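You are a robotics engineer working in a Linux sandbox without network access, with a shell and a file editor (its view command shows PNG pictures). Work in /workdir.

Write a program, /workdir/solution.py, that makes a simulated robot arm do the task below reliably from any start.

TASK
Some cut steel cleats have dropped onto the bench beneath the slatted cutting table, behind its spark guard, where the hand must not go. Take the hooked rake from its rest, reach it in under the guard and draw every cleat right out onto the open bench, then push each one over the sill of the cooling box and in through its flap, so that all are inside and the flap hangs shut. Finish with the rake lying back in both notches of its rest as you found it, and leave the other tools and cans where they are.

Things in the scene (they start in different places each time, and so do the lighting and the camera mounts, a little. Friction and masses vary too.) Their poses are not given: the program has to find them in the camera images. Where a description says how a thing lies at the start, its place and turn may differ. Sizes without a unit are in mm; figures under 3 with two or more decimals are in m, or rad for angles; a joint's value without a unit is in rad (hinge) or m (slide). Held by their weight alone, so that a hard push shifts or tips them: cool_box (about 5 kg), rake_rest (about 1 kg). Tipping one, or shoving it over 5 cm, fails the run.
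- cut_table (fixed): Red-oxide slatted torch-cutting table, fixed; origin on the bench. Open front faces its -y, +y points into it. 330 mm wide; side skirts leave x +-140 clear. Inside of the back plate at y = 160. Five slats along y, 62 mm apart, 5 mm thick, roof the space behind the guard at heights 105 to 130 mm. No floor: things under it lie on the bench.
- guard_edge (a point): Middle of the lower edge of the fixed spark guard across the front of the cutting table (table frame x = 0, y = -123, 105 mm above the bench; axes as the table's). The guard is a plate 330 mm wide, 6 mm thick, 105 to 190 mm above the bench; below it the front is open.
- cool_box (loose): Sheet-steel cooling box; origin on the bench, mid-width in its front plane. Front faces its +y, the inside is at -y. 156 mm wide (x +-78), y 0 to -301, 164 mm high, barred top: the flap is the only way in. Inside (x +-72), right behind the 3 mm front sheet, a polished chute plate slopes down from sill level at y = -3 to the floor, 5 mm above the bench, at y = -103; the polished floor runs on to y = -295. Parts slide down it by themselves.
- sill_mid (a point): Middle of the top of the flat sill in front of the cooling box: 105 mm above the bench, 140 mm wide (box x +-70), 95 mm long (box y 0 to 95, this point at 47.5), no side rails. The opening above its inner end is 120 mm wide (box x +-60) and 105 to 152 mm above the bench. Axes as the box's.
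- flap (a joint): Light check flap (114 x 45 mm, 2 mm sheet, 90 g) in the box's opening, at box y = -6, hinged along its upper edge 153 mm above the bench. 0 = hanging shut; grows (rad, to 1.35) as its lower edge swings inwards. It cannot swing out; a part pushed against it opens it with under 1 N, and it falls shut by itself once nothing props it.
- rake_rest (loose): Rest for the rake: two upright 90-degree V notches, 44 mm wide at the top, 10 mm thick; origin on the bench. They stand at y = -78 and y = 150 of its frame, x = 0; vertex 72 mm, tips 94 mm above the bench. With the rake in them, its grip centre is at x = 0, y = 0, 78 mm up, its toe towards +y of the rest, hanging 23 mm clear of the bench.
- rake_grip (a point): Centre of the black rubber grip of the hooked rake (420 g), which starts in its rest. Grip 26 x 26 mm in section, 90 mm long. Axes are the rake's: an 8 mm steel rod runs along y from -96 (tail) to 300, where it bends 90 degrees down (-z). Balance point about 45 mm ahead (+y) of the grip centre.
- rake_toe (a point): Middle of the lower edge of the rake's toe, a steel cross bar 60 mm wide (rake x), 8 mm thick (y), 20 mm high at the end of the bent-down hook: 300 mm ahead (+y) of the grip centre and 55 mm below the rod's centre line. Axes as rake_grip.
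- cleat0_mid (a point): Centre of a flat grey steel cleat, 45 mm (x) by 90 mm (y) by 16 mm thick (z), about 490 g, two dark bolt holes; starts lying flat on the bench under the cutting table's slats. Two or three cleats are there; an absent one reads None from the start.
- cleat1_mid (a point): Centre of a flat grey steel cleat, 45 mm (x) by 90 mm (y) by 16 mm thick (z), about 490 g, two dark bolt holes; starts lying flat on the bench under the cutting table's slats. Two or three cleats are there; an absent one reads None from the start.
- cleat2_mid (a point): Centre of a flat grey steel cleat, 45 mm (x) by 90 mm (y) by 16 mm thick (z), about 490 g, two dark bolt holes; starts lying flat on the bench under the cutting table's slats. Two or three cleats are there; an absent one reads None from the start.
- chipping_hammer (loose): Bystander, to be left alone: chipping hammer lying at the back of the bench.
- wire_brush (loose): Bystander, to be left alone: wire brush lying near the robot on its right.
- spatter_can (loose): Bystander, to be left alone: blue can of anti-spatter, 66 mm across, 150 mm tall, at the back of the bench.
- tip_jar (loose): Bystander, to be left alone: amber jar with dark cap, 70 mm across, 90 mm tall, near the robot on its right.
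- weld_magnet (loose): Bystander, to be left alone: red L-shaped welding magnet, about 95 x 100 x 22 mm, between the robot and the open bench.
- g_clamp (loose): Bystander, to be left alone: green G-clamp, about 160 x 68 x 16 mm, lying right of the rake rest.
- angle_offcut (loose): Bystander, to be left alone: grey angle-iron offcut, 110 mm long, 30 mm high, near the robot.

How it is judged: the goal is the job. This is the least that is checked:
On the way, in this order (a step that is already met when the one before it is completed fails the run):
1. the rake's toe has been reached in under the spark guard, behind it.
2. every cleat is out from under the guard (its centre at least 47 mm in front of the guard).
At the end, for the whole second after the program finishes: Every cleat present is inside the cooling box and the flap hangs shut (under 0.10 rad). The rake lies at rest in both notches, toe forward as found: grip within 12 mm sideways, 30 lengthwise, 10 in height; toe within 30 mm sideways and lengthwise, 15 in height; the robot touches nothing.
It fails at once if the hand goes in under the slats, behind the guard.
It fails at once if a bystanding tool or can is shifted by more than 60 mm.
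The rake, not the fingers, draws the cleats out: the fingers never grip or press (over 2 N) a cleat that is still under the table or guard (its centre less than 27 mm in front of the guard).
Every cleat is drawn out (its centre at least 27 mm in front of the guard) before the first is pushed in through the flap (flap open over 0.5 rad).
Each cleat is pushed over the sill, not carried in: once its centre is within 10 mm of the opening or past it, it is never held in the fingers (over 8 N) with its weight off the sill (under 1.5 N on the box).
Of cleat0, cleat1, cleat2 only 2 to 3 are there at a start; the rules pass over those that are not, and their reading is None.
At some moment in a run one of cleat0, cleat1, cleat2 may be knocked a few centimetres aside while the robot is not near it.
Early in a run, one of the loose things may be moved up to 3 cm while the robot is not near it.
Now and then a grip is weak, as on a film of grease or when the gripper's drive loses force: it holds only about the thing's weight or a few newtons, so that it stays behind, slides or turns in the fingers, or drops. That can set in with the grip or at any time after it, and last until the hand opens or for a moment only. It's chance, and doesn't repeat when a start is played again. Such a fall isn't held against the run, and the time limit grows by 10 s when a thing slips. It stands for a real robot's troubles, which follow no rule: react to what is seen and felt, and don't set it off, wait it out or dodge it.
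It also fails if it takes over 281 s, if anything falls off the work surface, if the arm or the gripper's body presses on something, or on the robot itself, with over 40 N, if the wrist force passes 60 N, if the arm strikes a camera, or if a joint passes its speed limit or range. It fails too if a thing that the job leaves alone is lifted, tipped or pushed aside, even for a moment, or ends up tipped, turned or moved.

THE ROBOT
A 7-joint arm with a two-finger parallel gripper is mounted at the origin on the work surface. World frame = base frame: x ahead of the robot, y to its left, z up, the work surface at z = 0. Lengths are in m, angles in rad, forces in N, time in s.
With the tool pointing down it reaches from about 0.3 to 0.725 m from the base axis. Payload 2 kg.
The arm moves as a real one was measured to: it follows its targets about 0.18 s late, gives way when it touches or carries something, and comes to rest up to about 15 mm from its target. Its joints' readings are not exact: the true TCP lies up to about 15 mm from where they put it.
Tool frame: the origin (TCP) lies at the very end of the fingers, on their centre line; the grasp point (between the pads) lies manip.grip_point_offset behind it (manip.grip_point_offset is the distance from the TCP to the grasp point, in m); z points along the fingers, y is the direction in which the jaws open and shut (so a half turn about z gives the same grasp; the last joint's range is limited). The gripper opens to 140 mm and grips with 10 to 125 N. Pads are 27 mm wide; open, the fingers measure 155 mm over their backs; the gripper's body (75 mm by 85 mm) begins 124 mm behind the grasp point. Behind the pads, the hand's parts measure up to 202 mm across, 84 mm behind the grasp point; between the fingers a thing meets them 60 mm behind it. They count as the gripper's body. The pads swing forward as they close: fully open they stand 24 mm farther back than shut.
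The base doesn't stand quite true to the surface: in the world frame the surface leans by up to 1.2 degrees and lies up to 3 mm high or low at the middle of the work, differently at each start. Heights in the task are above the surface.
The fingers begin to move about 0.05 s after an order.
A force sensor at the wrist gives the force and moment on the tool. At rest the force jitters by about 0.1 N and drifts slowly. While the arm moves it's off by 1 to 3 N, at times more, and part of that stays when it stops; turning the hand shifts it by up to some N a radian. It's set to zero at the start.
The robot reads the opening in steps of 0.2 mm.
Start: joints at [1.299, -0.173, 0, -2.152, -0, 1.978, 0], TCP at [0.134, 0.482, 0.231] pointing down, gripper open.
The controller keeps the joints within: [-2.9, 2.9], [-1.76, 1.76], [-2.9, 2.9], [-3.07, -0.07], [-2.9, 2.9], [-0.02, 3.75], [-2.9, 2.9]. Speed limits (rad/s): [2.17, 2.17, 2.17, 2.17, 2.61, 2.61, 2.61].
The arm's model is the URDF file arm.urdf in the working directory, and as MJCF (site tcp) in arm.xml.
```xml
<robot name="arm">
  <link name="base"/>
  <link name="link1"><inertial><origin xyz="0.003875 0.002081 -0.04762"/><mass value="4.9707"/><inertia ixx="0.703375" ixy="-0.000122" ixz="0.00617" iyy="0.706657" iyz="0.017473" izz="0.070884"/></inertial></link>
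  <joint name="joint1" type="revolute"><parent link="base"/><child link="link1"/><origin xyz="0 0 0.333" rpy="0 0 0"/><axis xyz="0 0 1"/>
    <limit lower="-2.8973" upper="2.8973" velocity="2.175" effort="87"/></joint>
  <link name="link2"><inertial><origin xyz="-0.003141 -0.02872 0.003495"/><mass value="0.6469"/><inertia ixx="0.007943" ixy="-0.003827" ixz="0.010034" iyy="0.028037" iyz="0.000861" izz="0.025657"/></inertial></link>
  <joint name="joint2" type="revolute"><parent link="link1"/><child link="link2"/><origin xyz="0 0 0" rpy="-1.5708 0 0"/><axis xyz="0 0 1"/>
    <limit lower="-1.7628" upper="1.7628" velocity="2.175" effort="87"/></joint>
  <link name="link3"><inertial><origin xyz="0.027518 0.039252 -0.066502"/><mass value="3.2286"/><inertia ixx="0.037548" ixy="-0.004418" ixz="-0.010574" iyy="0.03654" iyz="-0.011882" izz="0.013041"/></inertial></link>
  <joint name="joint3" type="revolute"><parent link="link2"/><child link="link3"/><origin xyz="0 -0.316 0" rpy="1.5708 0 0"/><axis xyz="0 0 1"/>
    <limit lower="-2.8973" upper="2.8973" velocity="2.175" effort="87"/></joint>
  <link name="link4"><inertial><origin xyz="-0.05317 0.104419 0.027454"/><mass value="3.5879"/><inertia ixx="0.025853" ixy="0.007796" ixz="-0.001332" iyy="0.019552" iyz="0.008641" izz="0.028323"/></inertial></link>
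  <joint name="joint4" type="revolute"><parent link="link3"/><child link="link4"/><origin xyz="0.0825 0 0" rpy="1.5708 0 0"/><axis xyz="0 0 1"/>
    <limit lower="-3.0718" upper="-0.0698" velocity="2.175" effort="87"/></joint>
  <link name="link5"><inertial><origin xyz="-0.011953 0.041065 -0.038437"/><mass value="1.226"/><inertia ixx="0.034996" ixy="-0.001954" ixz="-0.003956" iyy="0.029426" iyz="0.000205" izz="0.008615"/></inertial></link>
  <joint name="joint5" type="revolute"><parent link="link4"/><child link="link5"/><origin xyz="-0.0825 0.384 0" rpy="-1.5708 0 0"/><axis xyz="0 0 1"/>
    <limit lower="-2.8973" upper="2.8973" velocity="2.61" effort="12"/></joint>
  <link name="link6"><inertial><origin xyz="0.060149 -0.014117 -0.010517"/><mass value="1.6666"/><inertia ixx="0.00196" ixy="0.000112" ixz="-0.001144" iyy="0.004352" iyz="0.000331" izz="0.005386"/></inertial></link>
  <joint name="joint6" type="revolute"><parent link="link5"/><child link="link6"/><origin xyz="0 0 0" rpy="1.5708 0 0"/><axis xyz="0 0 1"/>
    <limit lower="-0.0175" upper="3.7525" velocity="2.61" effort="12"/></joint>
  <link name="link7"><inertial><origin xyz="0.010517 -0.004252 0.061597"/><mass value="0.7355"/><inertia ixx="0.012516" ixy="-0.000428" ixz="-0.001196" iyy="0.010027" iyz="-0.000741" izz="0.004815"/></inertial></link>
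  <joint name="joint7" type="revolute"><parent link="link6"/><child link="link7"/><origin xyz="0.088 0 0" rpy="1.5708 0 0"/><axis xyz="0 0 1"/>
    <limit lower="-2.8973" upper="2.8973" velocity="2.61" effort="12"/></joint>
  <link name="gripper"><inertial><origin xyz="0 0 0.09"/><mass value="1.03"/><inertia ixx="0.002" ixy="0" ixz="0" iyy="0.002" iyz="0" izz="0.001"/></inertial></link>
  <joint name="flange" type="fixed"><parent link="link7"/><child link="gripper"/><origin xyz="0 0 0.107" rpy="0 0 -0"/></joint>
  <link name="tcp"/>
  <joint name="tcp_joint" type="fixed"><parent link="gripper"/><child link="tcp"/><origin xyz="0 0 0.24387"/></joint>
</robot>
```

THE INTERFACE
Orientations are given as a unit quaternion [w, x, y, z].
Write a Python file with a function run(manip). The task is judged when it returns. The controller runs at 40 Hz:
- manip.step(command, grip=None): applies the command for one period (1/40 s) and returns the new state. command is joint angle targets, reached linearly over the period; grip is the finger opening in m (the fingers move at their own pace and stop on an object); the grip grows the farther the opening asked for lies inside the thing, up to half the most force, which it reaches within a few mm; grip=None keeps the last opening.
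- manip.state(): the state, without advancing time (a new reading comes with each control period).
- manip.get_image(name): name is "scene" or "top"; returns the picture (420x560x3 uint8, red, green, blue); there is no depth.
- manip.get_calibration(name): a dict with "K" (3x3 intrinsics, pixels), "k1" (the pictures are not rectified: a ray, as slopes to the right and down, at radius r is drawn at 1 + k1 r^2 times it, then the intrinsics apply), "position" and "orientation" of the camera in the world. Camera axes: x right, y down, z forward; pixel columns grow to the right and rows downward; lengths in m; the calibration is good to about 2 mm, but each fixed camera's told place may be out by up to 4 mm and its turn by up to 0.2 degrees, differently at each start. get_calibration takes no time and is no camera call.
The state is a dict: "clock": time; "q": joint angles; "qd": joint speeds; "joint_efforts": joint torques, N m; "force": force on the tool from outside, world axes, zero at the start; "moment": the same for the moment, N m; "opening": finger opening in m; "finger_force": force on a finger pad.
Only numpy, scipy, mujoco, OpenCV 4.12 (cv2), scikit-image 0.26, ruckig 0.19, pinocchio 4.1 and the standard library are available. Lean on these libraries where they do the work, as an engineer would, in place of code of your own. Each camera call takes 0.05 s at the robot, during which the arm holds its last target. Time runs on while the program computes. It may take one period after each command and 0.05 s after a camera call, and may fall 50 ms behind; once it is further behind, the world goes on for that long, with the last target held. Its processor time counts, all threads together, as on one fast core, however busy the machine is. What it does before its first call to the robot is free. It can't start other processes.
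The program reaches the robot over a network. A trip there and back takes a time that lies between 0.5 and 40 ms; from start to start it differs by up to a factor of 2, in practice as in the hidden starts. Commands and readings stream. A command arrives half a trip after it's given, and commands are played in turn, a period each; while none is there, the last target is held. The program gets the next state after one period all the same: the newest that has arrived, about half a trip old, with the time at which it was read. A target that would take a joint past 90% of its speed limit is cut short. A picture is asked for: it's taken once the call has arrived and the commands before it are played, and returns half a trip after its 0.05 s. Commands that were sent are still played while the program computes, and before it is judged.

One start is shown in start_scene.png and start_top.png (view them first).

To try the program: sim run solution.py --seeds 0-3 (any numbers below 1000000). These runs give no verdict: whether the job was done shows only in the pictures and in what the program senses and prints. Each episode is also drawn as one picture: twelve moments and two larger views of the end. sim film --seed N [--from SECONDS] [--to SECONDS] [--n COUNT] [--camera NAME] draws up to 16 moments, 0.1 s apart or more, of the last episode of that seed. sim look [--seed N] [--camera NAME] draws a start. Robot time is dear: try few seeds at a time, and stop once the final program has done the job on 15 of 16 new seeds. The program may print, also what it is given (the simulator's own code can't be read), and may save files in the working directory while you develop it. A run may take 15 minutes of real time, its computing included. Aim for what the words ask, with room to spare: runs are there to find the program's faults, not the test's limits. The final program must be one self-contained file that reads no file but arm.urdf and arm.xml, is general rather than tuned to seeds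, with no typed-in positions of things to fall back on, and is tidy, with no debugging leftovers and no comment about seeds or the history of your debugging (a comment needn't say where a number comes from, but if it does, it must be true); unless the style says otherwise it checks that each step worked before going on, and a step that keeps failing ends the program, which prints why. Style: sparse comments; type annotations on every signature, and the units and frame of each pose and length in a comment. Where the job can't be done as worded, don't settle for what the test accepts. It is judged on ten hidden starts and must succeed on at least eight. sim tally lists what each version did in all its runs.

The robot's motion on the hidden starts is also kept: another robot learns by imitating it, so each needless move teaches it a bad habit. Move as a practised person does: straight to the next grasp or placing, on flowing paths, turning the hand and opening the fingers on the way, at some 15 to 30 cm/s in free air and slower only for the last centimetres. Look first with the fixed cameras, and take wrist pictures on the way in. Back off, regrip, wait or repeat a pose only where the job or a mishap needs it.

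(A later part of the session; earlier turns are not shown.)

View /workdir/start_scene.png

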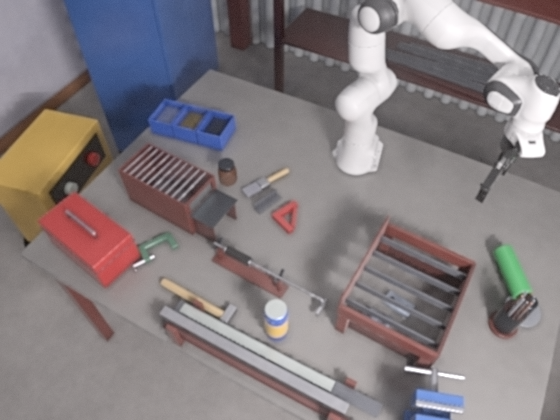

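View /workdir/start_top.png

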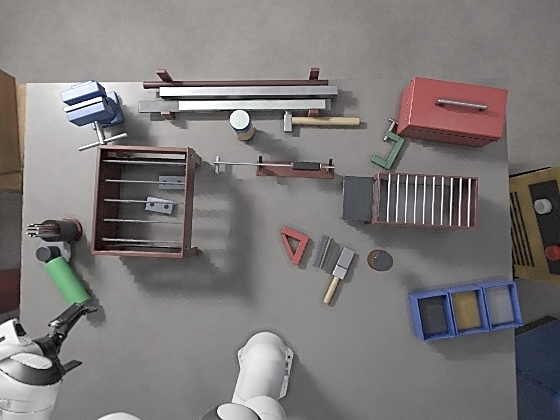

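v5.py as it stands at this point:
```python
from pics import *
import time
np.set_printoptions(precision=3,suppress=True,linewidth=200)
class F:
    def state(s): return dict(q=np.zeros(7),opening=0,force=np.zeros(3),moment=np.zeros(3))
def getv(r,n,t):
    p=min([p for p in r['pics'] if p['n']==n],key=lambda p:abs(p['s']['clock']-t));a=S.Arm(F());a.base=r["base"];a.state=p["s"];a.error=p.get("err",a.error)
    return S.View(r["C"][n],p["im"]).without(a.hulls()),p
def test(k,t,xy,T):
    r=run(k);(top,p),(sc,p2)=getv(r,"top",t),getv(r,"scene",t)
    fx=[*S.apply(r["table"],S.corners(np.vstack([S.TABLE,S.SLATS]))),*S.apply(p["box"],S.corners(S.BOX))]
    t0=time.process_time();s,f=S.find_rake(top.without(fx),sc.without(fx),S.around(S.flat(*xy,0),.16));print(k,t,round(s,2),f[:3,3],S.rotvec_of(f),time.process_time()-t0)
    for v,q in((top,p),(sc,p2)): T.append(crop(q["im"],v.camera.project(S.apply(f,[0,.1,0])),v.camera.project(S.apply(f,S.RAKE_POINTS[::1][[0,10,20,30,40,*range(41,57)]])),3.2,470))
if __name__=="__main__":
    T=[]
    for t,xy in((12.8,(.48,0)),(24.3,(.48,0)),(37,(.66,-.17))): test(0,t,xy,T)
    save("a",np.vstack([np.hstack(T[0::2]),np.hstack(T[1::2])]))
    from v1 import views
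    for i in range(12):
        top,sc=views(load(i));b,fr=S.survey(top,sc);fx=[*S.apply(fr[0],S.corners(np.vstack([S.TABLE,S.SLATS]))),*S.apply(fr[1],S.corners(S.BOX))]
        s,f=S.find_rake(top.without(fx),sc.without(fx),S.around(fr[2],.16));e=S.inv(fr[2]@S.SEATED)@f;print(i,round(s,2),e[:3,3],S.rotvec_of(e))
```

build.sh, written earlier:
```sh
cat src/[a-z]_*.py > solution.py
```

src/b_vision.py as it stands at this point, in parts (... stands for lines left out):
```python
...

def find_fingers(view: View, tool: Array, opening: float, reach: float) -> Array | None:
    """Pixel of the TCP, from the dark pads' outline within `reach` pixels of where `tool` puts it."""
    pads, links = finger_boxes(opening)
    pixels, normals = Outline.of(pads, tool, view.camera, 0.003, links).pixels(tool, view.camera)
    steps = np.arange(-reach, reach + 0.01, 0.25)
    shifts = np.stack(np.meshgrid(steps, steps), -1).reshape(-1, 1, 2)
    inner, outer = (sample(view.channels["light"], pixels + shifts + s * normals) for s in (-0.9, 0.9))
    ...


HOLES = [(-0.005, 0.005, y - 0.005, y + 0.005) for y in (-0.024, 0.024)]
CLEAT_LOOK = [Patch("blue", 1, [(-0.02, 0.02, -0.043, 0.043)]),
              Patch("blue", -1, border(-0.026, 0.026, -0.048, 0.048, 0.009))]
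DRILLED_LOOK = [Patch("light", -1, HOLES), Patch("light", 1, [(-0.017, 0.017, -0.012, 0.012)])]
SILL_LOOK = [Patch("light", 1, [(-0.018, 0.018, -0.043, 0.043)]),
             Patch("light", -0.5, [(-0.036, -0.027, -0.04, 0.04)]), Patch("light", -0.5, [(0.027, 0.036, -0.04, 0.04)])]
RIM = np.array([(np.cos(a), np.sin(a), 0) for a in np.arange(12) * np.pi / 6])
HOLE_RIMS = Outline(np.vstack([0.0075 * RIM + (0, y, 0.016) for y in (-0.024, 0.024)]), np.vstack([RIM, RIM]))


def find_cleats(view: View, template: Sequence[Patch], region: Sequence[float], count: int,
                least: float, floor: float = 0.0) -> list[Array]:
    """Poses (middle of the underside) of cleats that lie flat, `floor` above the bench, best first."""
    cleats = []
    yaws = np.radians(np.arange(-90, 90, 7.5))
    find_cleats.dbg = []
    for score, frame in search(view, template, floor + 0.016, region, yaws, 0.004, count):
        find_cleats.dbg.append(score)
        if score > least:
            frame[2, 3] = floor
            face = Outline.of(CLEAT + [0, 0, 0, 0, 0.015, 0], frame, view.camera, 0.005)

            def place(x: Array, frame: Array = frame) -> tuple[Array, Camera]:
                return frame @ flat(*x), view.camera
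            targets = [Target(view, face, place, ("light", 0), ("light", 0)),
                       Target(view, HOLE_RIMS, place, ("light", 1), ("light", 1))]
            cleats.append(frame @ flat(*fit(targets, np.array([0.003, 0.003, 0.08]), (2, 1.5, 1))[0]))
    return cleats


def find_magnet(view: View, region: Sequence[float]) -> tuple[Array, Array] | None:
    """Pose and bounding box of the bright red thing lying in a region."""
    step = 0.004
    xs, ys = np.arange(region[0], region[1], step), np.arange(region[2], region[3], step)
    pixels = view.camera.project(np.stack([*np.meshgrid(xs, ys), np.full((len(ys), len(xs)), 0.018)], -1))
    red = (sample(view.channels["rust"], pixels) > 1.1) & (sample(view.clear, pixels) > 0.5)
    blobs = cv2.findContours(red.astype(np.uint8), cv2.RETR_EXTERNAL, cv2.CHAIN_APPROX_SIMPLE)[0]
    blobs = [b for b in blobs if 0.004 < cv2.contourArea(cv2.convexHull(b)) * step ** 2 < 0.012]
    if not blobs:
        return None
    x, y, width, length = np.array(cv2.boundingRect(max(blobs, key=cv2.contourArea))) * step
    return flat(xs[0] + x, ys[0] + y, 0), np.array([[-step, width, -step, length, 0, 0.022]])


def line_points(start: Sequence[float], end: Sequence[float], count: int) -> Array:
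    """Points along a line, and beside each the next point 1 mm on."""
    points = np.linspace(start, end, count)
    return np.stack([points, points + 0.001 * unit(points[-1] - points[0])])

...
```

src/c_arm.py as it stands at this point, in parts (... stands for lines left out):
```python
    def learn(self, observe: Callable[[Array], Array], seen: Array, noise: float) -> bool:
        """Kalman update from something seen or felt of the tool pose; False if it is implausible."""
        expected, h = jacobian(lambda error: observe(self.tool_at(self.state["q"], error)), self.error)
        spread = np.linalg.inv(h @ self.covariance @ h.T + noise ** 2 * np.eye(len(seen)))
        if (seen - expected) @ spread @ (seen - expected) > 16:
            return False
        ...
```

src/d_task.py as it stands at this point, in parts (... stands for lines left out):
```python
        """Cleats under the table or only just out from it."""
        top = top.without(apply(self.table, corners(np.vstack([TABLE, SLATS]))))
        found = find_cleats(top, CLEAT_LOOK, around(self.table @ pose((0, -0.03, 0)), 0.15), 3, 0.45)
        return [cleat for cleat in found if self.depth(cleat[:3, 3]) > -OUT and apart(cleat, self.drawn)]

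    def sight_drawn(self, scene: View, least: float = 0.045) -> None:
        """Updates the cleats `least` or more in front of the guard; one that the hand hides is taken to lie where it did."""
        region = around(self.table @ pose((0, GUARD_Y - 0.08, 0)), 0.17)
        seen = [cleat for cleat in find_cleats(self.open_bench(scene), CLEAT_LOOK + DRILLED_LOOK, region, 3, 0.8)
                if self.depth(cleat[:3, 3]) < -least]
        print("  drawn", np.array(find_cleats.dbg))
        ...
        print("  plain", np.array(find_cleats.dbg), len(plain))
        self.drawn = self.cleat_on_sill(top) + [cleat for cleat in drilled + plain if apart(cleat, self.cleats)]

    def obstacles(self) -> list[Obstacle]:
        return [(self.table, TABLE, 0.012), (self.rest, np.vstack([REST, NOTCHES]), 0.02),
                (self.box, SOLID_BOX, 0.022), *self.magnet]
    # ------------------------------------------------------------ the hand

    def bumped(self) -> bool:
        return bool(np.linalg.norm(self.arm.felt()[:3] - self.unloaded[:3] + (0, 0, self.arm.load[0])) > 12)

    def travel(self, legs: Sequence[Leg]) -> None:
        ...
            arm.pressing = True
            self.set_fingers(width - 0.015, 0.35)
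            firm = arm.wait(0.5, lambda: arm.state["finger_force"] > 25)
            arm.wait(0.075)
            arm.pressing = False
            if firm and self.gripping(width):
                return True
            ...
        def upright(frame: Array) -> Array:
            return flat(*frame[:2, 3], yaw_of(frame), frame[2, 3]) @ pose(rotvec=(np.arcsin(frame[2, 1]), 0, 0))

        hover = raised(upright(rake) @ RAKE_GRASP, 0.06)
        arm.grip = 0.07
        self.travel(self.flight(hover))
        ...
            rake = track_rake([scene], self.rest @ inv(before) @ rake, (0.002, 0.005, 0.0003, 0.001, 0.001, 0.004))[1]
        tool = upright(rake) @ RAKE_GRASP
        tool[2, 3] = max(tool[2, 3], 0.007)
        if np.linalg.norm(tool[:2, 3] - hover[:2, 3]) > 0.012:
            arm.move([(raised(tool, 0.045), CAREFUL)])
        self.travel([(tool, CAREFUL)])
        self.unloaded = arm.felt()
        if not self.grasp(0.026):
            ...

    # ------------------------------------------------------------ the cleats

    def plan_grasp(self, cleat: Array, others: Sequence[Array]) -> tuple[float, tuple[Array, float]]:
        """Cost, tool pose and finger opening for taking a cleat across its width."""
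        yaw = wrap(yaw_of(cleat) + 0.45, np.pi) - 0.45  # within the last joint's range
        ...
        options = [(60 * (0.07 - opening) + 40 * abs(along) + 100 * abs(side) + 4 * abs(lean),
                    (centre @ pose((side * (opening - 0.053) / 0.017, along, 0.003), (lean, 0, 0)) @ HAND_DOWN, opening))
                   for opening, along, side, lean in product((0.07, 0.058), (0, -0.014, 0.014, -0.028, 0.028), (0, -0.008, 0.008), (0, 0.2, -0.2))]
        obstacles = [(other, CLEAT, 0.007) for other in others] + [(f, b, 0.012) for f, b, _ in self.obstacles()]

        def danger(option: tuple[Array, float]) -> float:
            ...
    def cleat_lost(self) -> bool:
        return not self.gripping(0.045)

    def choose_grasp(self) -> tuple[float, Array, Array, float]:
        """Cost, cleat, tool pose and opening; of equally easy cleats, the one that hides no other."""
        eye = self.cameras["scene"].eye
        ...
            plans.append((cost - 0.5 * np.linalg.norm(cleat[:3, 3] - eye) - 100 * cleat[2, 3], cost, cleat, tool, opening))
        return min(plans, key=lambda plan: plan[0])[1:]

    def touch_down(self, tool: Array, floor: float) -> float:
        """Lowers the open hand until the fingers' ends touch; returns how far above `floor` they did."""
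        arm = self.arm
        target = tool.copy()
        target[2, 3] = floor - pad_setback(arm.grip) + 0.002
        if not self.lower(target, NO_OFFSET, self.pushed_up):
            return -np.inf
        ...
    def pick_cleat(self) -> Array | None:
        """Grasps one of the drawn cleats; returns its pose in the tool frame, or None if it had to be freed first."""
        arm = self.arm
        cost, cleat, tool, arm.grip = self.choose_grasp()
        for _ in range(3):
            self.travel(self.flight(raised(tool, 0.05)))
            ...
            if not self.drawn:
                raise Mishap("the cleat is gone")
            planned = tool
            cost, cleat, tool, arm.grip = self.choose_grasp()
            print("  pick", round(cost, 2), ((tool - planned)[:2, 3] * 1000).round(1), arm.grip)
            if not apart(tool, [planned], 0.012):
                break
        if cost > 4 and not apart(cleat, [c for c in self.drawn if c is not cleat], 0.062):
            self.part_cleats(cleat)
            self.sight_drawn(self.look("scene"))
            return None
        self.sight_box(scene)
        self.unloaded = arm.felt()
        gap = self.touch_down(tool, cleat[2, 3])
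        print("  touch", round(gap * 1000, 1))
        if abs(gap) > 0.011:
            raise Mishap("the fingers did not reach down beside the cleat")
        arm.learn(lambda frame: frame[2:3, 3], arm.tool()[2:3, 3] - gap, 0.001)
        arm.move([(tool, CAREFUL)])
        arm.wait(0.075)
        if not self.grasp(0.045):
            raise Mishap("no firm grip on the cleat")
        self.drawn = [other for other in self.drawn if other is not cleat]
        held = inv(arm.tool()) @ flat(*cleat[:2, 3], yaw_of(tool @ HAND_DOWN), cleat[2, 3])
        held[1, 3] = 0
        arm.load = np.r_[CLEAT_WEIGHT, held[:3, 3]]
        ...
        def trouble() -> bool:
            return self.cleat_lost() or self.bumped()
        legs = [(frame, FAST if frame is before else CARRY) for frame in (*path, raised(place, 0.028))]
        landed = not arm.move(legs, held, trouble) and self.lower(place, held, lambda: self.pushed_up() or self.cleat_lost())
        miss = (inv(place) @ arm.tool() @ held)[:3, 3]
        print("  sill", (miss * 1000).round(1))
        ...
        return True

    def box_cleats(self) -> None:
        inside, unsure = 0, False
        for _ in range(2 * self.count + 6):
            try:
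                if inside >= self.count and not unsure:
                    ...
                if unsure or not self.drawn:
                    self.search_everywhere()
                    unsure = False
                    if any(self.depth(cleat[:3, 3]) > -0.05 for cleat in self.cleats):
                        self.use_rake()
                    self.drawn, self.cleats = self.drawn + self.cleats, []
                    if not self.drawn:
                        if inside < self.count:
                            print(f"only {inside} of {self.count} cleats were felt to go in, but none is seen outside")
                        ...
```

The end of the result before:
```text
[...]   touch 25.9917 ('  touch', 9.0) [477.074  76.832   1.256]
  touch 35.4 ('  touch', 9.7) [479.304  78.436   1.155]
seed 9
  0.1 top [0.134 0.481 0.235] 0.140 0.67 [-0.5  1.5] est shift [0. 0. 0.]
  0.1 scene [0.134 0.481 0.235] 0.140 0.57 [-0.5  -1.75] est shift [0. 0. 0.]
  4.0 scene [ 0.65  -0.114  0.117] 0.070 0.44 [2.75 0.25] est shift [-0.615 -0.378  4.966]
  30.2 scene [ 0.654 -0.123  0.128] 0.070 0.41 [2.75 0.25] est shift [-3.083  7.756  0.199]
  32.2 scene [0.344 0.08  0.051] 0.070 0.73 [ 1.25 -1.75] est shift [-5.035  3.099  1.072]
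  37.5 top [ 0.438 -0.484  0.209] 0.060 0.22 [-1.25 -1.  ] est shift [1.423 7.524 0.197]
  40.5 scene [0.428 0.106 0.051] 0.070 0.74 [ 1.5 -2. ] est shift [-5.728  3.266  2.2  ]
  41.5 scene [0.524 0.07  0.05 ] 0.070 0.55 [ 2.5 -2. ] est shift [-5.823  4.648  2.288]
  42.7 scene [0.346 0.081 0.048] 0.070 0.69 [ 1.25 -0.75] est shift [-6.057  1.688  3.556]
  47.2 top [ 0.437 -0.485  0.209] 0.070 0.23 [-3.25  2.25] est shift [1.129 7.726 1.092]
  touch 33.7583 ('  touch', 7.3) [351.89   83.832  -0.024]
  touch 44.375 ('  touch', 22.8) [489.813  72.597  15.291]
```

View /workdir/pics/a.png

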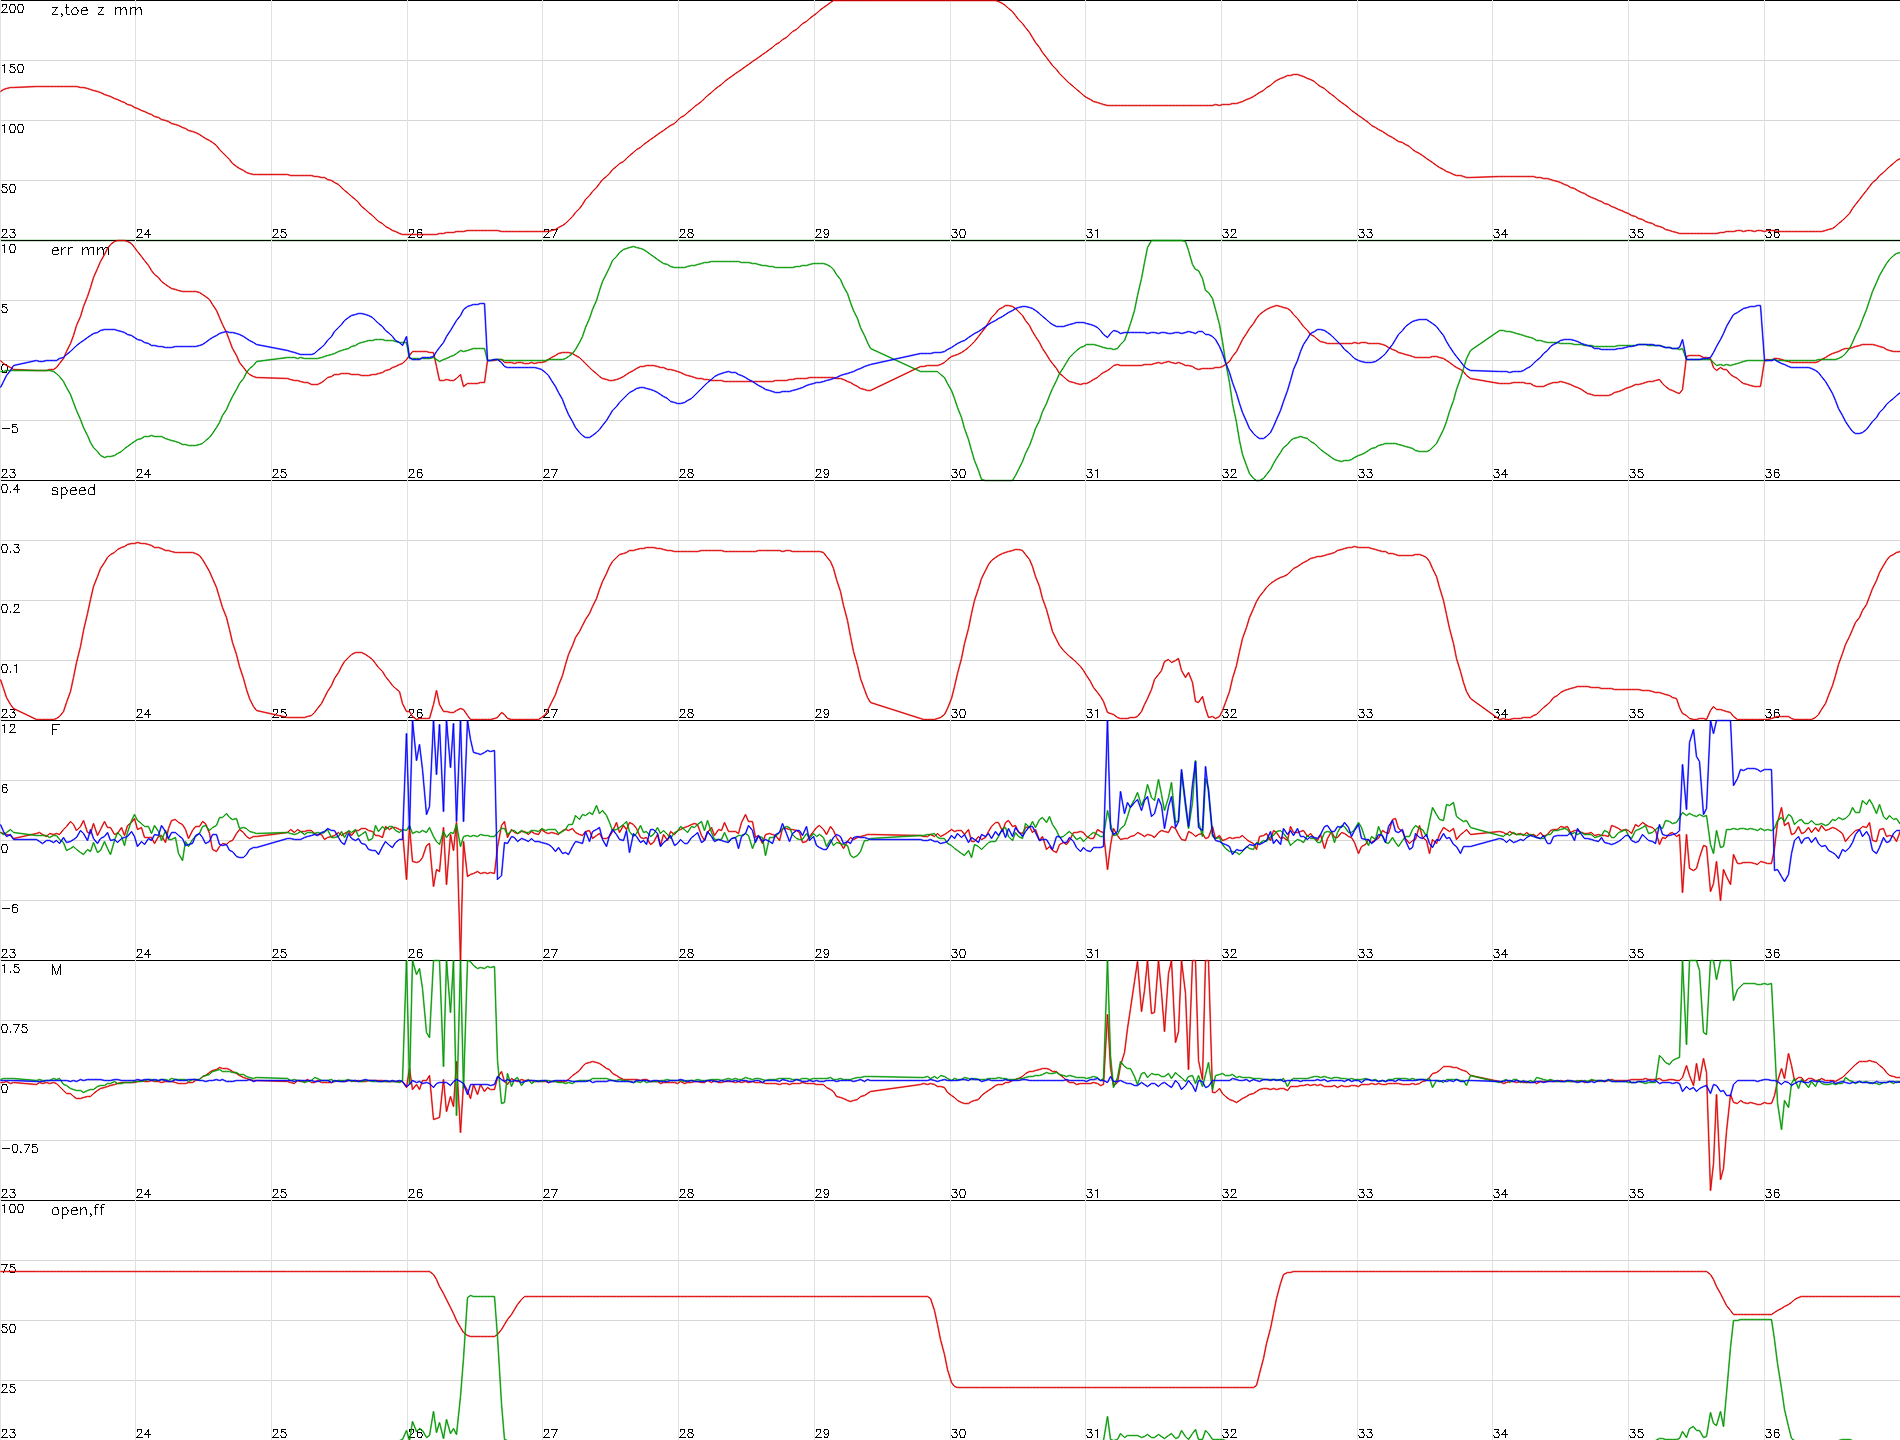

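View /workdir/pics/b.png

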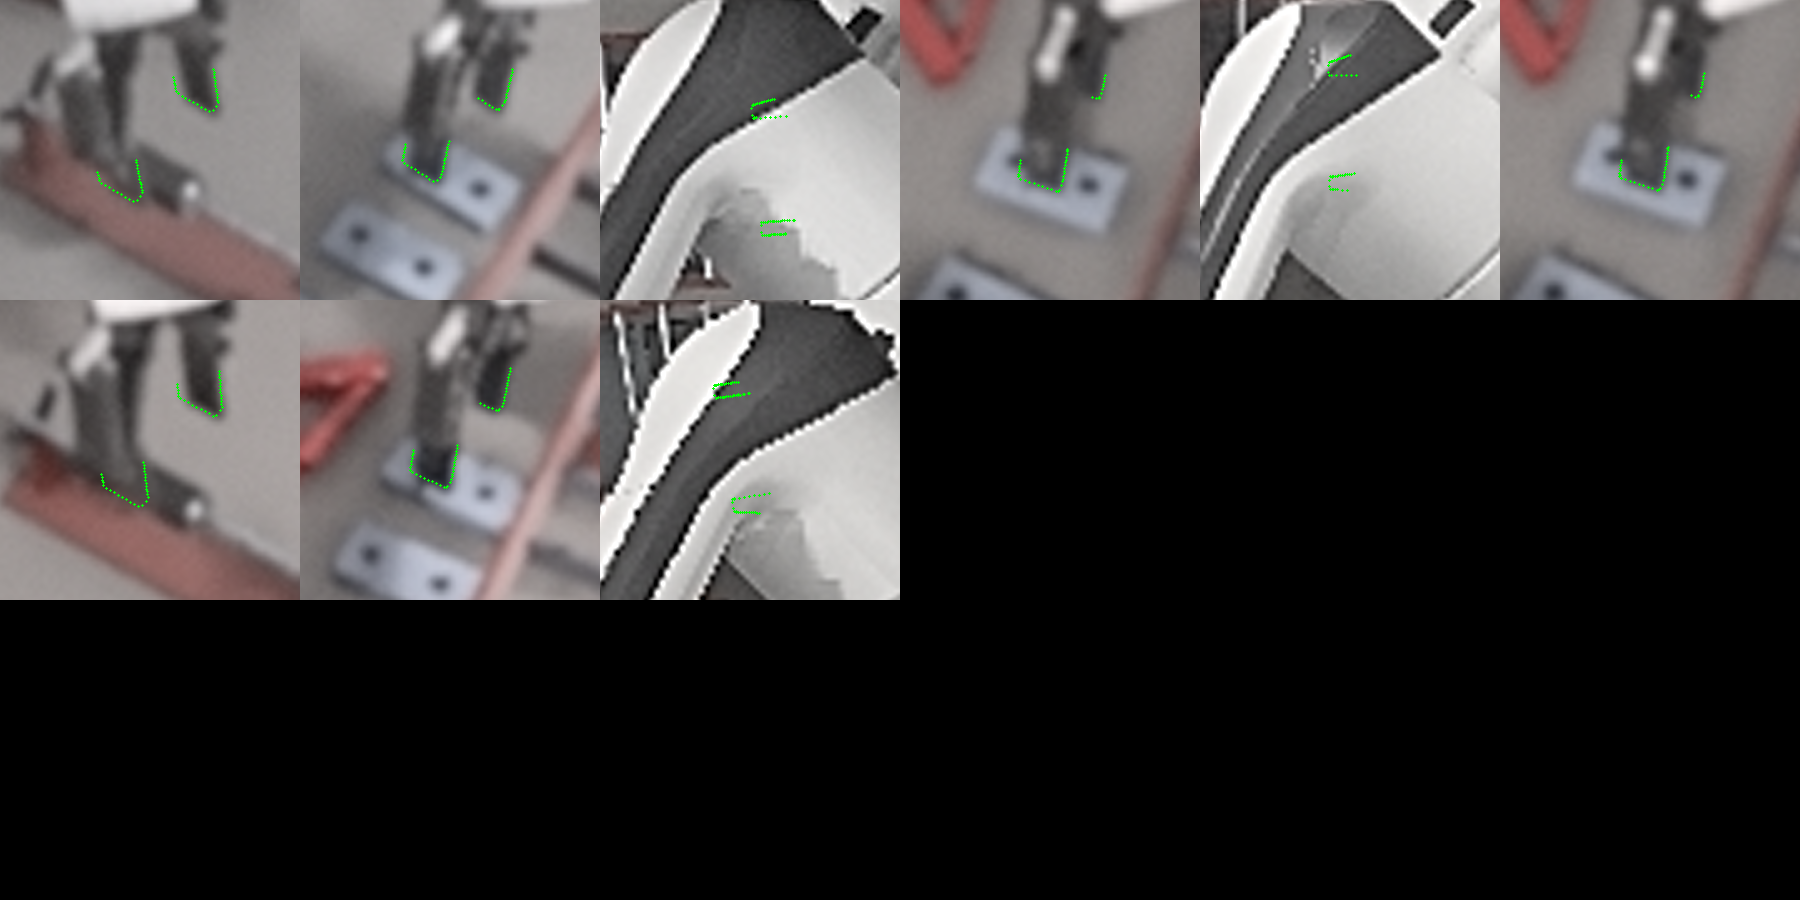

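```bash
cd /workdir; python - <<'E'
s=open("src/b_vision.py").read()
s=s.replace('''    pads, links = finger_boxes(opening)
    pixels, normals = Outline.of(pads, tool, view.camera, 0.003, links).pixels(tool, view.camera)''','''    pads, links = finger_boxes(opening)
    shown = tool @ pose((0, 0, -0.006))  # the fingers touch this far beyond where they are seen to end
    pixels, normals = Outline.of(pads, shown, view.camera, 0.003, links).pixels(shown, view.camera)''')
a=s.index("HOLES =");b=s.index("def find_magnet")
s=s[:a]+'''CLEAT_LOOK = [Patch("blue", 1, [(-0.02, 0.02, -0.043, 0.043)]),
              Patch("blue", -1, border(-0.026, 0.026, -0.048, 0.048, 0.009))]
SILL_LOOK = [Patch("light", 1, [(-0.018, 0.018, -0.043, 0.043)]),
             Patch("light", -1, border(-0.027, 0.027, -0.04, 0.04, 0.012)[:2])]
HOLES = np.array([(0, -0.024, 0.016), (0, 0.024, 0.016)])  # cleat frame
HOLES_LOOK = [Patch("light", -0.5, [(-0.005, 0.005, y - 0.005, y + 0.005) for y in HOLES[:, 1]]),
              Patch("light", 0.5, [(-0.017, 0.017, -0.012, 0.012)])]
CIRCLE = np.array([(np.cos(a), np.sin(a), 0) for a in np.arange(12) * np.pi / 6])
HOLE_RIMS = Outline(np.vstack([hole + 0.0075 * CIRCLE for hole in HOLES]), np.vstack([CIRCLE, CIRCLE]))


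def find_cleats(view: View, template: Sequence[Patch], region: Sequence[float], count: int,
                least: float, floor: float = 0.0) -> list[Array]:
    """Poses (middle of the underside) of cleats that lie flat, `floor` above the bench, best first."""
    cleats = []
    yaws = np.radians(np.arange(-90, 90, 7.5))
    find_cleats.dbg = []
    for score, frame in search(view, template, floor + 0.016, region, yaws, 0.004, count):
        find_cleats.dbg.append(score)
        if score > least:
            frame[2, 3] = floor
            face = Outline.of(CLEAT + [0, 0, 0, 0, 0.015, 0], frame, view.camera, 0.005)

            def place(x: Array, frame: Array = frame) -> tuple[Array, Camera]:
                return frame @ flat(*x), view.camera
            targets = [Target(view, face, place, ("light", 0), ("light", 0)),
                       Target(view, HOLE_RIMS, place, ("light", 1), ("light", 1))]
            cleats.append(frame @ flat(*fit(targets, np.array([0.003, 0.003, 0.08]), (2, 1.5, 1))[0]))
    return cleats


def hole_contrast(view: View, cleat: Array) -> float:
    """How much darker than the steel all round it the fainter unhidden bolt hole is, as a share."""
    pixels = view.camera.project(apply(cleat, HOLES[:, None] + np.vstack([(0, 0, 0), 0.014 * CIRCLE])))
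    light = sample(view.channels["light"], pixels)[sample(view.clear, pixels).mean(1) > 0.8]
    return float((1 - light[:, 0] / np.sort(light[:, 1:], axis=1)[:, 1]).min()) if len(light) else 0.0


def find_drilled(view: View, region: Sequence[float]) -> list[Array]:
    """Cleats in the open, told from other steel by their holes."""
    found = find_cleats(view, CLEAT_LOOK + HOLES_LOOK, region, 6, 0.5)
    find_drilled.dbg = [(round(s, 2), round(hole_contrast(view, c), 2)) for s, c in zip(find_cleats.dbg, found)]
    return [cleat for cleat in found if hole_contrast(view, cleat) > 0.12]


'''+s[b:]
open("src/b_vision.py","w").write(s)

s=open("src/c_arm.py").read()
s=s.replace('''        spread = np.linalg.inv(h''','''        self.covariance = self.covariance + np.diag(np.r_[[0.001] * 3, [0] * 10] ** 2)  # what offsets cannot explain
        spread = np.linalg.inv(h''').replace("> 16:","> 25:")
open("src/c_arm.py","w").write(s)

s=open("src/d_task.py").read()
def rep(a,b,new):
    global s
    i=s.index(a);j=s.index(b,i+1);s=s[:i]+new+s[j:]
rep("        seen = [cleat for cleat in find_cleats(self.open","    def obstacles",'''        seen = [cleat for cleat in find_drilled(self.open_bench(scene), region) if self.depth(cleat[:3, 3]) < -least]
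        print("  drawn", find_drilled.dbg)
        hidden = [cleat for cleat in self.drawn if self.depth(cleat[:3, 3]) < -0.24
                  or sample(scene.clear, scene.camera.project(apply(cleat, CLEAT_POINTS))).mean() < 0.85]
        self.drawn = hidden + [cleat for cleat in seen if apart(cleat, hidden, 0.045)]

    def cleat_on_sill(self, view: View) -> list[Array]:
        sill = apply(self.box, corners(np.array([[-0.064, 0.064, 0.002, 0.09, SILL, SILL]])))
        only_sill = copy(view)
        only_sill.clear = view.clear - view.without(sill).clear
        found = find_cleats(only_sill, SILL_LOOK, around(self.box @ pose((0, 0.045, 0)), 0.055), 1, 0.3, SILL)
        print("  on sill", np.array(find_cleats.dbg), [(hole_contrast(view, c), apply(inv(self.box), c[:3, 3])) for c in found])
        return found

    def search_everywhere(self) -> None:
        """Stands aside and looks for cleats on the sill, on the whole bench and under the table."""
        self.step_aside()
        top = self.look("top")
        self.sight_box(self.look("scene"))
        region = self.between(0.3)
        bench = self.open_bench(top)
        self.drawn = self.cleat_on_sill(top) + [c for c in find_drilled(bench, region) if self.depth(c[:3, 3]) < -0.05]
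        print("  everywhere", find_drilled.dbg)
        self.cleats = self.cleats_by_table(top)
        if not self.drawn and not self.cleats:  # one may have landed with its holes hidden
            lookalikes = find_cleats(self.open_bench(self.start_view), CLEAT_LOOK, region, 6, 0.3)
            self.drawn = [c for c in find_cleats(bench, CLEAT_LOOK, region, 6, 0.5) if apart(c, lookalikes, 0.06)]

''')
s=s.replace('''        return [cleat for cleat in found if self.depth(cleat[:3, 3]) > -OUT and apart(cleat, self.drawn)]''','''        print("  table", np.array(find_cleats.dbg))
        return [cleat for cleat in found if self.depth(cleat[:3, 3]) > -OUT and apart(cleat, self.drawn, 0.045)
                and abs(apply(inv(self.table), cleat[:3, 3])[0]) < 0.13]''')
s=s.replace("hover = raised(upright(rake) @ RAKE_GRASP, 0.06)","hover = upright(rake) @ pose((-0.035, 0.05, 0.08)) @ RAKE_GRASP  # the fingers show against the bench here")
s=s.replace('''        if np.linalg.norm(tool[:2, 3] - hover[:2, 3]) > 0.012:
            arm.move([(raised(tool, 0.045), CAREFUL)])
        self.travel([(tool, CAREFUL)])''','''        self.travel([(raised(tool, 0.055), CARRY), (tool, CAREFUL)])''')
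rep("    def choose_grasp","    def touch_down",'''    def choose_cleat(self) -> Array:
        """The cleat easiest to grasp; of equally easy ones, the farthest from the scene camera."""
        eye = self.cameras["scene"].eye
        return min(self.drawn, key=lambda cleat: self.plan_grasp(cleat)[0] - 0.5 * np.linalg.norm(cleat[:3, 3] - eye) - 100 * cleat[2, 3])

''')
s=s.replace("def plan_grasp(self, cleat: Array, others: Sequence[Array])","def plan_grasp(self, cleat: Array)").replace("obstacles = [(other, CLEAT, 0.007) for other in others] + [","obstacles = [(other, CLEAT, 0.007) for other in self.drawn if other is not cleat]\n        obstacles += [")
s=s.replace("target[2, 3] = floor - pad_setback(arm.grip) + 0.002","target[2, 3] = floor - pad_setback(arm.grip)")
rep("        cost, cleat, tool, arm.grip = self.choose_grasp()","        if cost > 4",'''        cleat = self.choose_cleat()
        cost, (tool, arm.grip) = self.plan_grasp(cleat)
        hover = raised(tool, 0.05)
        if cleat[2, 3] == 0 and apply(inv(self.box), cleat[:3, 3])[1] > 0.25:
            hover = pose(-0.06 * self.table[:3, 1]) @ hover  # short of the cleat, so as not to hide it
        self.travel(self.flight(hover))
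        scene = self.look("scene")
        self.sight_fingers(scene, 2.5)
        if cleat[2, 3] == 0:
            self.sight_drawn(scene)
            if apart(cleat, self.drawn, 0.08):
                raise Mishap("the cleat is gone")
            before = cleat
            cleat = min(self.drawn, key=lambda other: np.linalg.norm((other - before)[:2, 3]))
            cost, (tool, arm.grip) = self.plan_grasp(cleat)
            print("  pick", round(cost, 2), ((cleat - before)[:2, 3] * 1000).round(1), arm.grip)
''')
s=s.replace('''        gap = self.touch_down(tool, cleat[2, 3])
''','''        arm.move([(raised(tool, 0.04), CARRY)])
        gap = self.touch_down(tool, cleat[2, 3])
''')
rep("        arm.learn(lambda frame: frame[2:3, 3]","        arm.wait(0.075)\n        if not self.grasp(0.045)",'''        level = arm.tool()[2, 3] - gap  # true height of the TCP
        arm.learn(lambda frame: frame[2:3, 3], np.array([level]), 0.001)
        offset = arm.tool()[2, 3] - level
        tool = raised(tool, offset)
        arm.move([(tool, CAREFUL)])
''')
s=s.replace("yaw_of(tool @ HAND_DOWN), cleat[2, 3])","yaw_of(tool @ HAND_DOWN), cleat[2, 3] + offset)")
s=s.replace("        return bool(np.linalg.norm(self.arm.felt()[:3] - self.unloaded[:3] + (0, 0, self.arm.load[0])) > 12)","        return bool(np.linalg.norm(self.arm.felt()[:3] - self.unloaded[:3]) > 14)")
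s=s.replace('''        landed = not arm.move(legs, held, trouble) and self.lower''','''        arm.move(legs[:1], held, self.cleat_lost)
        landed = not (self.cleat_lost() or arm.move(legs[1:], held, trouble)) and self.lower''')
s=s.replace('''                    if any(self.depth(cleat[:3, 3]) > -0.05 for cleat in self.cleats):
                        self.use_rake()
                    self.drawn, self.cleats = self.drawn + self.cleats, []
''','''                    if self.cleats and len(self.drawn) < self.count - inside:
                        self.use_rake()
''')
s=s.replace('''        inside, unsure = 0, False
        for _ in range(2 * self.count + 6):''','''        inside, unsure = 0, False
        for _ in range(self.count + 6):''')
open("src/d_task.py","w").write(s)
E
sh build.sh; cat > v7.py <<'E'
from v5 import *
import builtins
def job(r,p):
    j=S.Job.__new__(S.Job);j.table=r["table"];j.box=p["box"];j.rest=p["rest"];j.drawn=[];return j
if __name__=="__main__":
 for k in map(int,sys.argv[1:]):
    r=run(k);print("seed",k);P=[p for p in r["pics"] if "box" in p and p["s"]["clock"]<60]
    for p in P:
        t=p["s"]["clock"];v,_=getv(r,p["n"],t);j=job(r,p);out=[];S.print=lambda *a:out.extend(a)
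        if p["n"]=="scene": j.sight_drawn(v)
        else:
            S.find_drilled(j.open_bench(v),j.between(.3));out.append(S.find_drilled.dbg);out.append([S.apply(S.inv(j.table),c[:3,3])[:2] for c in j.cleats_by_table(v)])
        j.cleat_on_sill(v);print("%.1f"%t,p["n"],*[str(o).replace("np.float64","") for o in out])
E
python v7.py 0 1 9 | cut -c1-260
cat > v8.py <<'E'
from v5 import *
for k in map(int,sys.argv[1:]):
    r=run(k);a=S.Arm(F());a.base=r["base"]
    for p in r["pics"]:
        t=p["s"]["clock"]
        if p["n"]=="top" and p.get("hold") is not None and t<55:
            vs=getv(r,"top",t)[0],getv(r,"scene",t+.08)[0];o=[]
            for d in (S.pose(),S.pose((0,.028,0))@S.pose(rotvec=(.1,0,0))@S.pose((0,-.028,0)),S.pose((0,-.02,0))):
                e=a.tool_at(p["s"]["q"],p["err"])@p["hold"]@d
                s,f=S.track_rake(vs,e,(0.002, 0.012, 0.005, 0.08, 0.01, 0.01),.028);s2,f2=S.track_rake(vs,e,(0.002, 0.003, 0.002, 0.01, 0.01, 0.01),.028)
                o.append("%.2f %s gain %5.2f near %2.0f"%(s,((f@S.TOE-e@S.TOE)[:3,3]*1000).round(),s-s2,np.linalg.norm((f2@S.TOE-e@S.TOE)[:3,3])*1000))
            print(k,"%.1f"%t," | ".join(o))
E
python v8.py 0 1 9 2
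```

```text
seed 0
4.2 scene   drawn []   on sill [-3.429] []
7.7 top [(0.72, 0.69), (0.68, -0.1), (0.64, 0.33), (0.58, -0.05), (0.55, 0.18)]   table [0.766 0.673 0.666] [array([ 0.077, -0.018]), array([-0.007, -0.034]), array([-0.074, -0.006])]   on sill [0.125] []
7.8 scene   drawn []   on sill [0.08] []
13.2 top [(0.74, -0.18), (0.71, 0.68), (0.69, 0.1), (0.66, 0.0), (0.6, -0.32), (0.52, 0.32)]   table [0.669 0.663 0.308] [array([-0.007, -0.034]), array([-0.074, -0.006])]   on sill [0.132] []
13.2 scene   drawn [(0.96, 0.33)]   on sill [0.078] []
18.8 top [(1.13, 0.56), (0.94, 0.36), (0.66, -0.06), (0.61, -0.08), (0.59, 0.0), (0.51, -0.12)]   table [0.693 0.455 0.301] [array([-0.074, -0.006]), array([-0.017, -0.182])]   on sill [0.093] []
18.9 scene   drawn [(0.99, 0.31), (0.99, 0.28)]   on sill [0.127] []
25.2 top [(1.17, 0.55), (1.15, 0.59), (0.79, -0.35), (0.68, -0.09), (0.64, 0.02), (0.53, -0.0)]   table [0.526 0.426 0.299] []   on sill [0.052] []
25.3 scene   drawn [(1.0, 0.33), (0.97, 0.36), (0.94, 0.3)]   on sill [0.096] []
29.8 scene   drawn [(1.01, 0.34), (0.99, 0.37), (0.93, 0.23)]   on sill [-3.925] []
32.1 scene   drawn [(1.0, 0.36), (1.0, 0.35), (0.94, 0.41)]   on sill [0.105] []
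36.9 top [(1.19, 0.62), (1.19, 0.63), (1.18, 0.61)]   table [0.526 0.437 0.308] [array([-0.092, -0.187])]   on sill [0.063] []
40.7 top [(1.19, 0.64), (1.18, 0.61), (1.18, 0.62)]   table [0.525 0.444 0.312] [array([-0.092, -0.187])]   on sill [0.075] []
44.6 top [(1.19, 0.62), (1.18, 0.61), (1.18, 0.63)]   table [0.527 0.447 0.316] [array([-0.092, -0.187])]   on sill [0.08] []
48.5 top [(1.19, 0.63), (1.19, 0.59), (1.19, 0.63)]   table [0.53  0.443 0.316] [array([-0.092, -0.187])]   on sill [0.09] []
52.0 top [(1.19, 0.62), (1.19, 0.51), (1.19, 0.59)]   table [0.449 0.34  0.313] []   on sill [0.08] []
56.5 top [(1.19, 0.64), (1.19, 0.53), (1.18, 0.62)]   table [0.446 0.332 0.307] []   on sill [0.08] []
60.0 top [(1.19, 0.53), (1.19, 0.63), (1.18, 0.59)]   table [0.442 0.336 0.312] []   on sill [0.082] []
seed 1
4.1 scene   drawn [(1.05, -0.1)]   on sill [0.048] []
7.4 top [(0.82, -0.51), (0.75, 0.12), (0.69, 0.11), (0.69, 0.58), (0.66, 0.11), (0.63, 0.18)]   table [0.814 0.678 0.223] [array([-0.081, -0.015]), array([0.083, 0.006])]   on sill [0.137] []
7.5 scene   drawn [(1.06, -0.09)]   on sill [0.042] []
13.7 top [(0.82, -0.48), (0.73, 0.08), (0.72, 0.09), (0.66, 0.0), (0.64, -0.02), (0.56, -0.35)]   table [0.817 0.409 0.211] [array([-0.081, -0.015])]   on sill [0.159] []
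13.8 scene   drawn [(1.06, -0.08), (0.94, 0.47)]   on sill [0.04] []
19.7 top [(1.19, 0.55), (0.81, -0.33), (0.66, 0.16), (0.63, -0.12), (0.62, -0.25), (0.61, 0.31)]   table [0.397 0.373 0.138] []   on sill [0.084] []
19.8 scene   drawn [(1.04, -0.1), (1.01, 0.48), (0.83, 0.42)]   on sill [0.046] []
23.2 scene   drawn [(1.05, -0.12), (0.99, 0.49), (0.92, 0.44)]   on sill [0.037] []
25.0 scene   drawn [(1.04, -0.11), (0.99, 0.5), (0.87, 0.39)]   on sill [0.045] []
29.5 top [(1.22, 0.65), (1.2, 0.59), (0.83, -0.48), (0.67, 0.13), (0.67, -0.07), (0.6, 0.06)]   table [0.377 0.296 0.139] []   on sill [0.065] []
33.9 scene   drawn [(1.04, -0.13), (0.98, 0.48), (0.84, 0.32)]   on sill [0.047] []
38.9 top [(1.2, 0.59), (1.18, 0.64), (0.83, -0.5), (0.67, 0.16), (0.66, -0.3), (0.55, -0.71)]   table [0.38  0.318 0.138] []   on sill [0.065] []
42.1 scene   drawn [(1.04, -0.12), (0.9, 0.47), (0.89, 0.48)]   on sill [0.045] []
43.6 top [(1.23, 0.64), (1.17, 0.61), (0.83, -0.28), (0.67, 0.11), (0.64, -0.26), (0.55, -0.39)]   table [0.775 0.385 0.309] [array([-0.004, -0.159])]   on sill [0.066] []
45.6 scene   drawn [(1.05, -0.14), (0.9, 0.5), (0.9, 0.47)]   on sill [0.044] []
48.7 top [(0.83, -0.36), (0.77, 0.61), (0.73, 0.04), (0.69, -0.05), (0.68, -0.06), (0.63, 0.21)]   table [0.701 0.191 0.175] [array([-0.002, -0.141])]   on sill [0.134] []
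48.8 scene   drawn [(1.05, -0.09), (0.87, 0.44), (0.78, 0.29)]   on sill [0.047] []
52.5 top [(0.83, -0.49), (0.74, -0.08), (0.69, 0.12), (0.68, 0.07), (0.68, 0.11), (0.59, -0.08)]   table [0.292 0.189 0.147] []   on sill [0.137] []
52.6 scene   drawn [(1.05, -0.11), (0.89, 0.44), (0.85, 0.43)]   on sill [0.044] []
55.5 scene   drawn [(1.05, -0.12), (0.96, 0.44), (0.91, 0.46)]   on sill [0.04] []
58.8 scene   drawn [(1.04, -0.13), (0.95, 0.45), (0.91, 0.46)]   on sill [0.043] []
seed 9
4.0 scene   drawn []   on sill [0.059] []
7.3 top [(0.87, 0.27), (0.73, -0.02), (0.7, -0.16), (0.61, 0.03), (0.52, -1.21)]   table [0.76  0.744 0.689] [array([-0.076,  0.006]), array([0.001, 0.01 ]), array([0.084, 0.018])]   on sill [0.111] []
7.3 scene   drawn []   on sill [0.173] []
13.3 top [(0.85, 0.14), (0.72, -0.68), (0.72, -0.08), (0.7, 0.05), (0.57, -0.01), (0.5, -0.16)]   table [0.761 0.752 0.402] [array([-0.076,  0.006]), array([0.  , 0.01])]   on sill [0.121] []
13.4 scene   drawn [(0.88, 0.27)]   on sill [0.17] []
19.7 top [(1.05, 0.53), (0.87, -0.75), (0.69, -0.08), (0.65, -0.22), (0.62, -0.07), (0.59, 0.0)]   table [0.774 0.569 0.419] [array([-0.076,  0.006]), array([-0.014, -0.183])]   on sill [0.07] []
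19.8 scene   drawn [(0.97, 0.2), (0.9, 0.36)]   on sill [0.062] []
25.9 top [(1.19, 0.53), (1.08, 0.54), (1.02, 0.66), (0.81, 0.25), (0.73, -0.1), (0.53, -0.09)]   table [0.6   0.531 0.42 ] [array([-0.016, -0.178]), array([-0.1  , -0.178])]   on sill [0.057] []
26.0 scene   drawn [(0.96, 0.39), (0.92, 0.32), (0.91, 0.16)]   on sill [0.051] []
30.2 scene   drawn [(0.96, 0.38), (0.92, 0.3), (0.91, 0.31)]   on sill [-0.327] []
32.2 scene   drawn [(0.96, 0.4), (0.93, 0.39), (0.85, 0.27)]   on sill [0.057] []
37.5 top [(1.19, 0.63), (1.18, 0.55), (1.13, 0.58)]   table [0.595 0.58  0.436] [array([-0.016, -0.178]), array([-0.097, -0.174])]   on sill [0.041] []
40.5 scene   drawn [(0.97, 0.0), (0.92, 0.4)]   on sill [0.054] []
41.5 scene   drawn [(0.86, 0.38), (0.78, 0.39), (0.66, 0.3)]   on sill [0.079] []
42.7 scene   drawn [(0.94, 0.4), (0.88, 0.42), (0.74, 0.3)]   on sill [0.054] []
47.2 top [(1.24, 0.7), (1.17, 0.59), (1.07, 0.58)]   table [0.859 0.599 0.587] [array([-0.011, -0.178])]   on sill [0.043] []
49.6 scene   drawn [(0.95, 0.38), (0.92, 0.45), (0.91, 0.29)]   on sill [0.051] []
53.4 top [(1.23, 0.68), (1.01, 0.56), (0.99, 0.67), (0.73, -0.2), (0.69, 0.11), (0.62, -0.29)]   table [0.857 0.606 0.462] [array([-0.01 , -0.181])]   on sill [0.088] []
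53.5 scene   drawn [(0.89, 0.36), (0.89, 0.3), (0.86, 0.37)]   on sill [0.09] []
0 7.7 0.49 [-2. -2.  2.] gain  0.01 near  3 | 0.48 [ -2. -10. -25.] gain  0.06 near  9 | 0.48 [ 1. 17. -0.] gain  0.09 near 15
0 13.2 0.45 [-4. -2. -1.] gain  0.00 near  4 | 0.44 [  2.  -8. -14.] gain  0.03 near 10 | 0.44 [-4. 18. -5.] gain  0.08 near 14
0 18.8 0.48 [-0. -1.  6.] gain  0.01 near  5 | 0.47 [ -1.  -5. -21.] gain  0.06 near  5 | 0.47 [-0. 17.  0.] gain  0.08 near  5
0 25.2 0.48 [-1. -6. 15.] gain  0.01 near  3 | 0.48 [ -1. -10. -12.] gain  0.06 near  8 | 0.47 [ 3. 15. 14.] gain  0.07 near 10
1 7.4 0.57 [-1.  1.  4.] gain  0.00 near  4 | 0.57 [ -2.  -6. -21.] gain  0.09 near 13 | 0.57 [ 0. 22.  4.] gain  0.18 near  8
1 13.7 0.51 [-2.  2.  5.] gain -0.00 near  3 | 0.51 [ -2.  -6. -24.] gain  0.08 near  8 | 0.50 [ 0. 22. -0.] gain  0.06 near 11
1 19.7 0.58 [-3.  2.  3.] gain  0.00 near  4 | 0.57 [ -3.  -5. -24.] gain  0.11 near  7 | 0.57 [-5. 22.  1.] gain  0.08 near  9
1 48.7 0.51 [-3.  9.  2.] gain -0.00 near  4 | 0.51 [ -1.  -4. -28.] gain  0.07 near  4 | 0.50 [-4. 22. -3.] gain  0.07 near 10
1 52.5 0.53 [-2.  4. -1.] gain  0.00 near  5 | 0.53 [ -0.  -4. -29.] gain  0.09 near  4 | 0.52 [-4. 24. -5.] gain  0.05 near  6
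9 7.3 0.53 [-0. -0. -2.] gain  0.00 near  1 | 0.53 [  0.  -5. -28.] gain  0.10 near 12 | 0.52 [-1. 20. -2.] gain  0.12 near 18
9 13.3 0.48 [-1.  0.  1.] gain  0.01 near  1 | 0.47 [ -1.  -4. -25.] gain  0.06 near 10 | 0.47 [-2. 20.  1.] gain  0.12 near  3
9 19.7 0.50 [1. 4. 3.] gain  0.00 near  4 | 0.50 [  1.  -1. -23.] gain  0.10 near  2 | 0.49 [ 1. 24.  3.] gain  0.03 near  6
9 25.9 0.52 [2. 2. 3.] gain  0.00 near  3 | 0.52 [  3. -11. -14.] gain  0.07 near  9 | 0.50 [ 5. 16.  5.] gain  0.04 near  2
9 53.4 0.54 [2. 2. 0.] gain  0.00 near  3 | 0.53 [  4.  -2. -24.] gain  0.10 near  6 | 0.53 [ 1. 22.  1.] gain  0.13 near  2
2 7.4 0.46 [-0. -0.  3.] gain  0.00 near  3 | 0.45 [ -0.  -4. -25.] gain  0.07 near  7 | 0.45 [-0. 18.  2.] gain  0.09 near  7
2 13.6 0.42 [-2. -6.  1.] gain -0.01 near  4 | 0.43 [ -0.  -4. -22.] gain  0.06 near  8 | 0.42 [ 1. 21.  4.] gain  0.03 near  5
2 19.9 0.45 [-0. -2.  7.] gain  0.00 near  2 | 0.45 [ -1.  -7. -18.] gain  0.04 near 11 | 0.44 [ 1. 18.  9.] gain  0.01 near  6
2 26.5 0.46 [-2. -3.  4.] gain  0.01 near  5 | 0.46 [-2. -4. -9.] gain  0.01 near  6 | 0.46 [ 2. 16.  4.] gain  0.05 near  4
```

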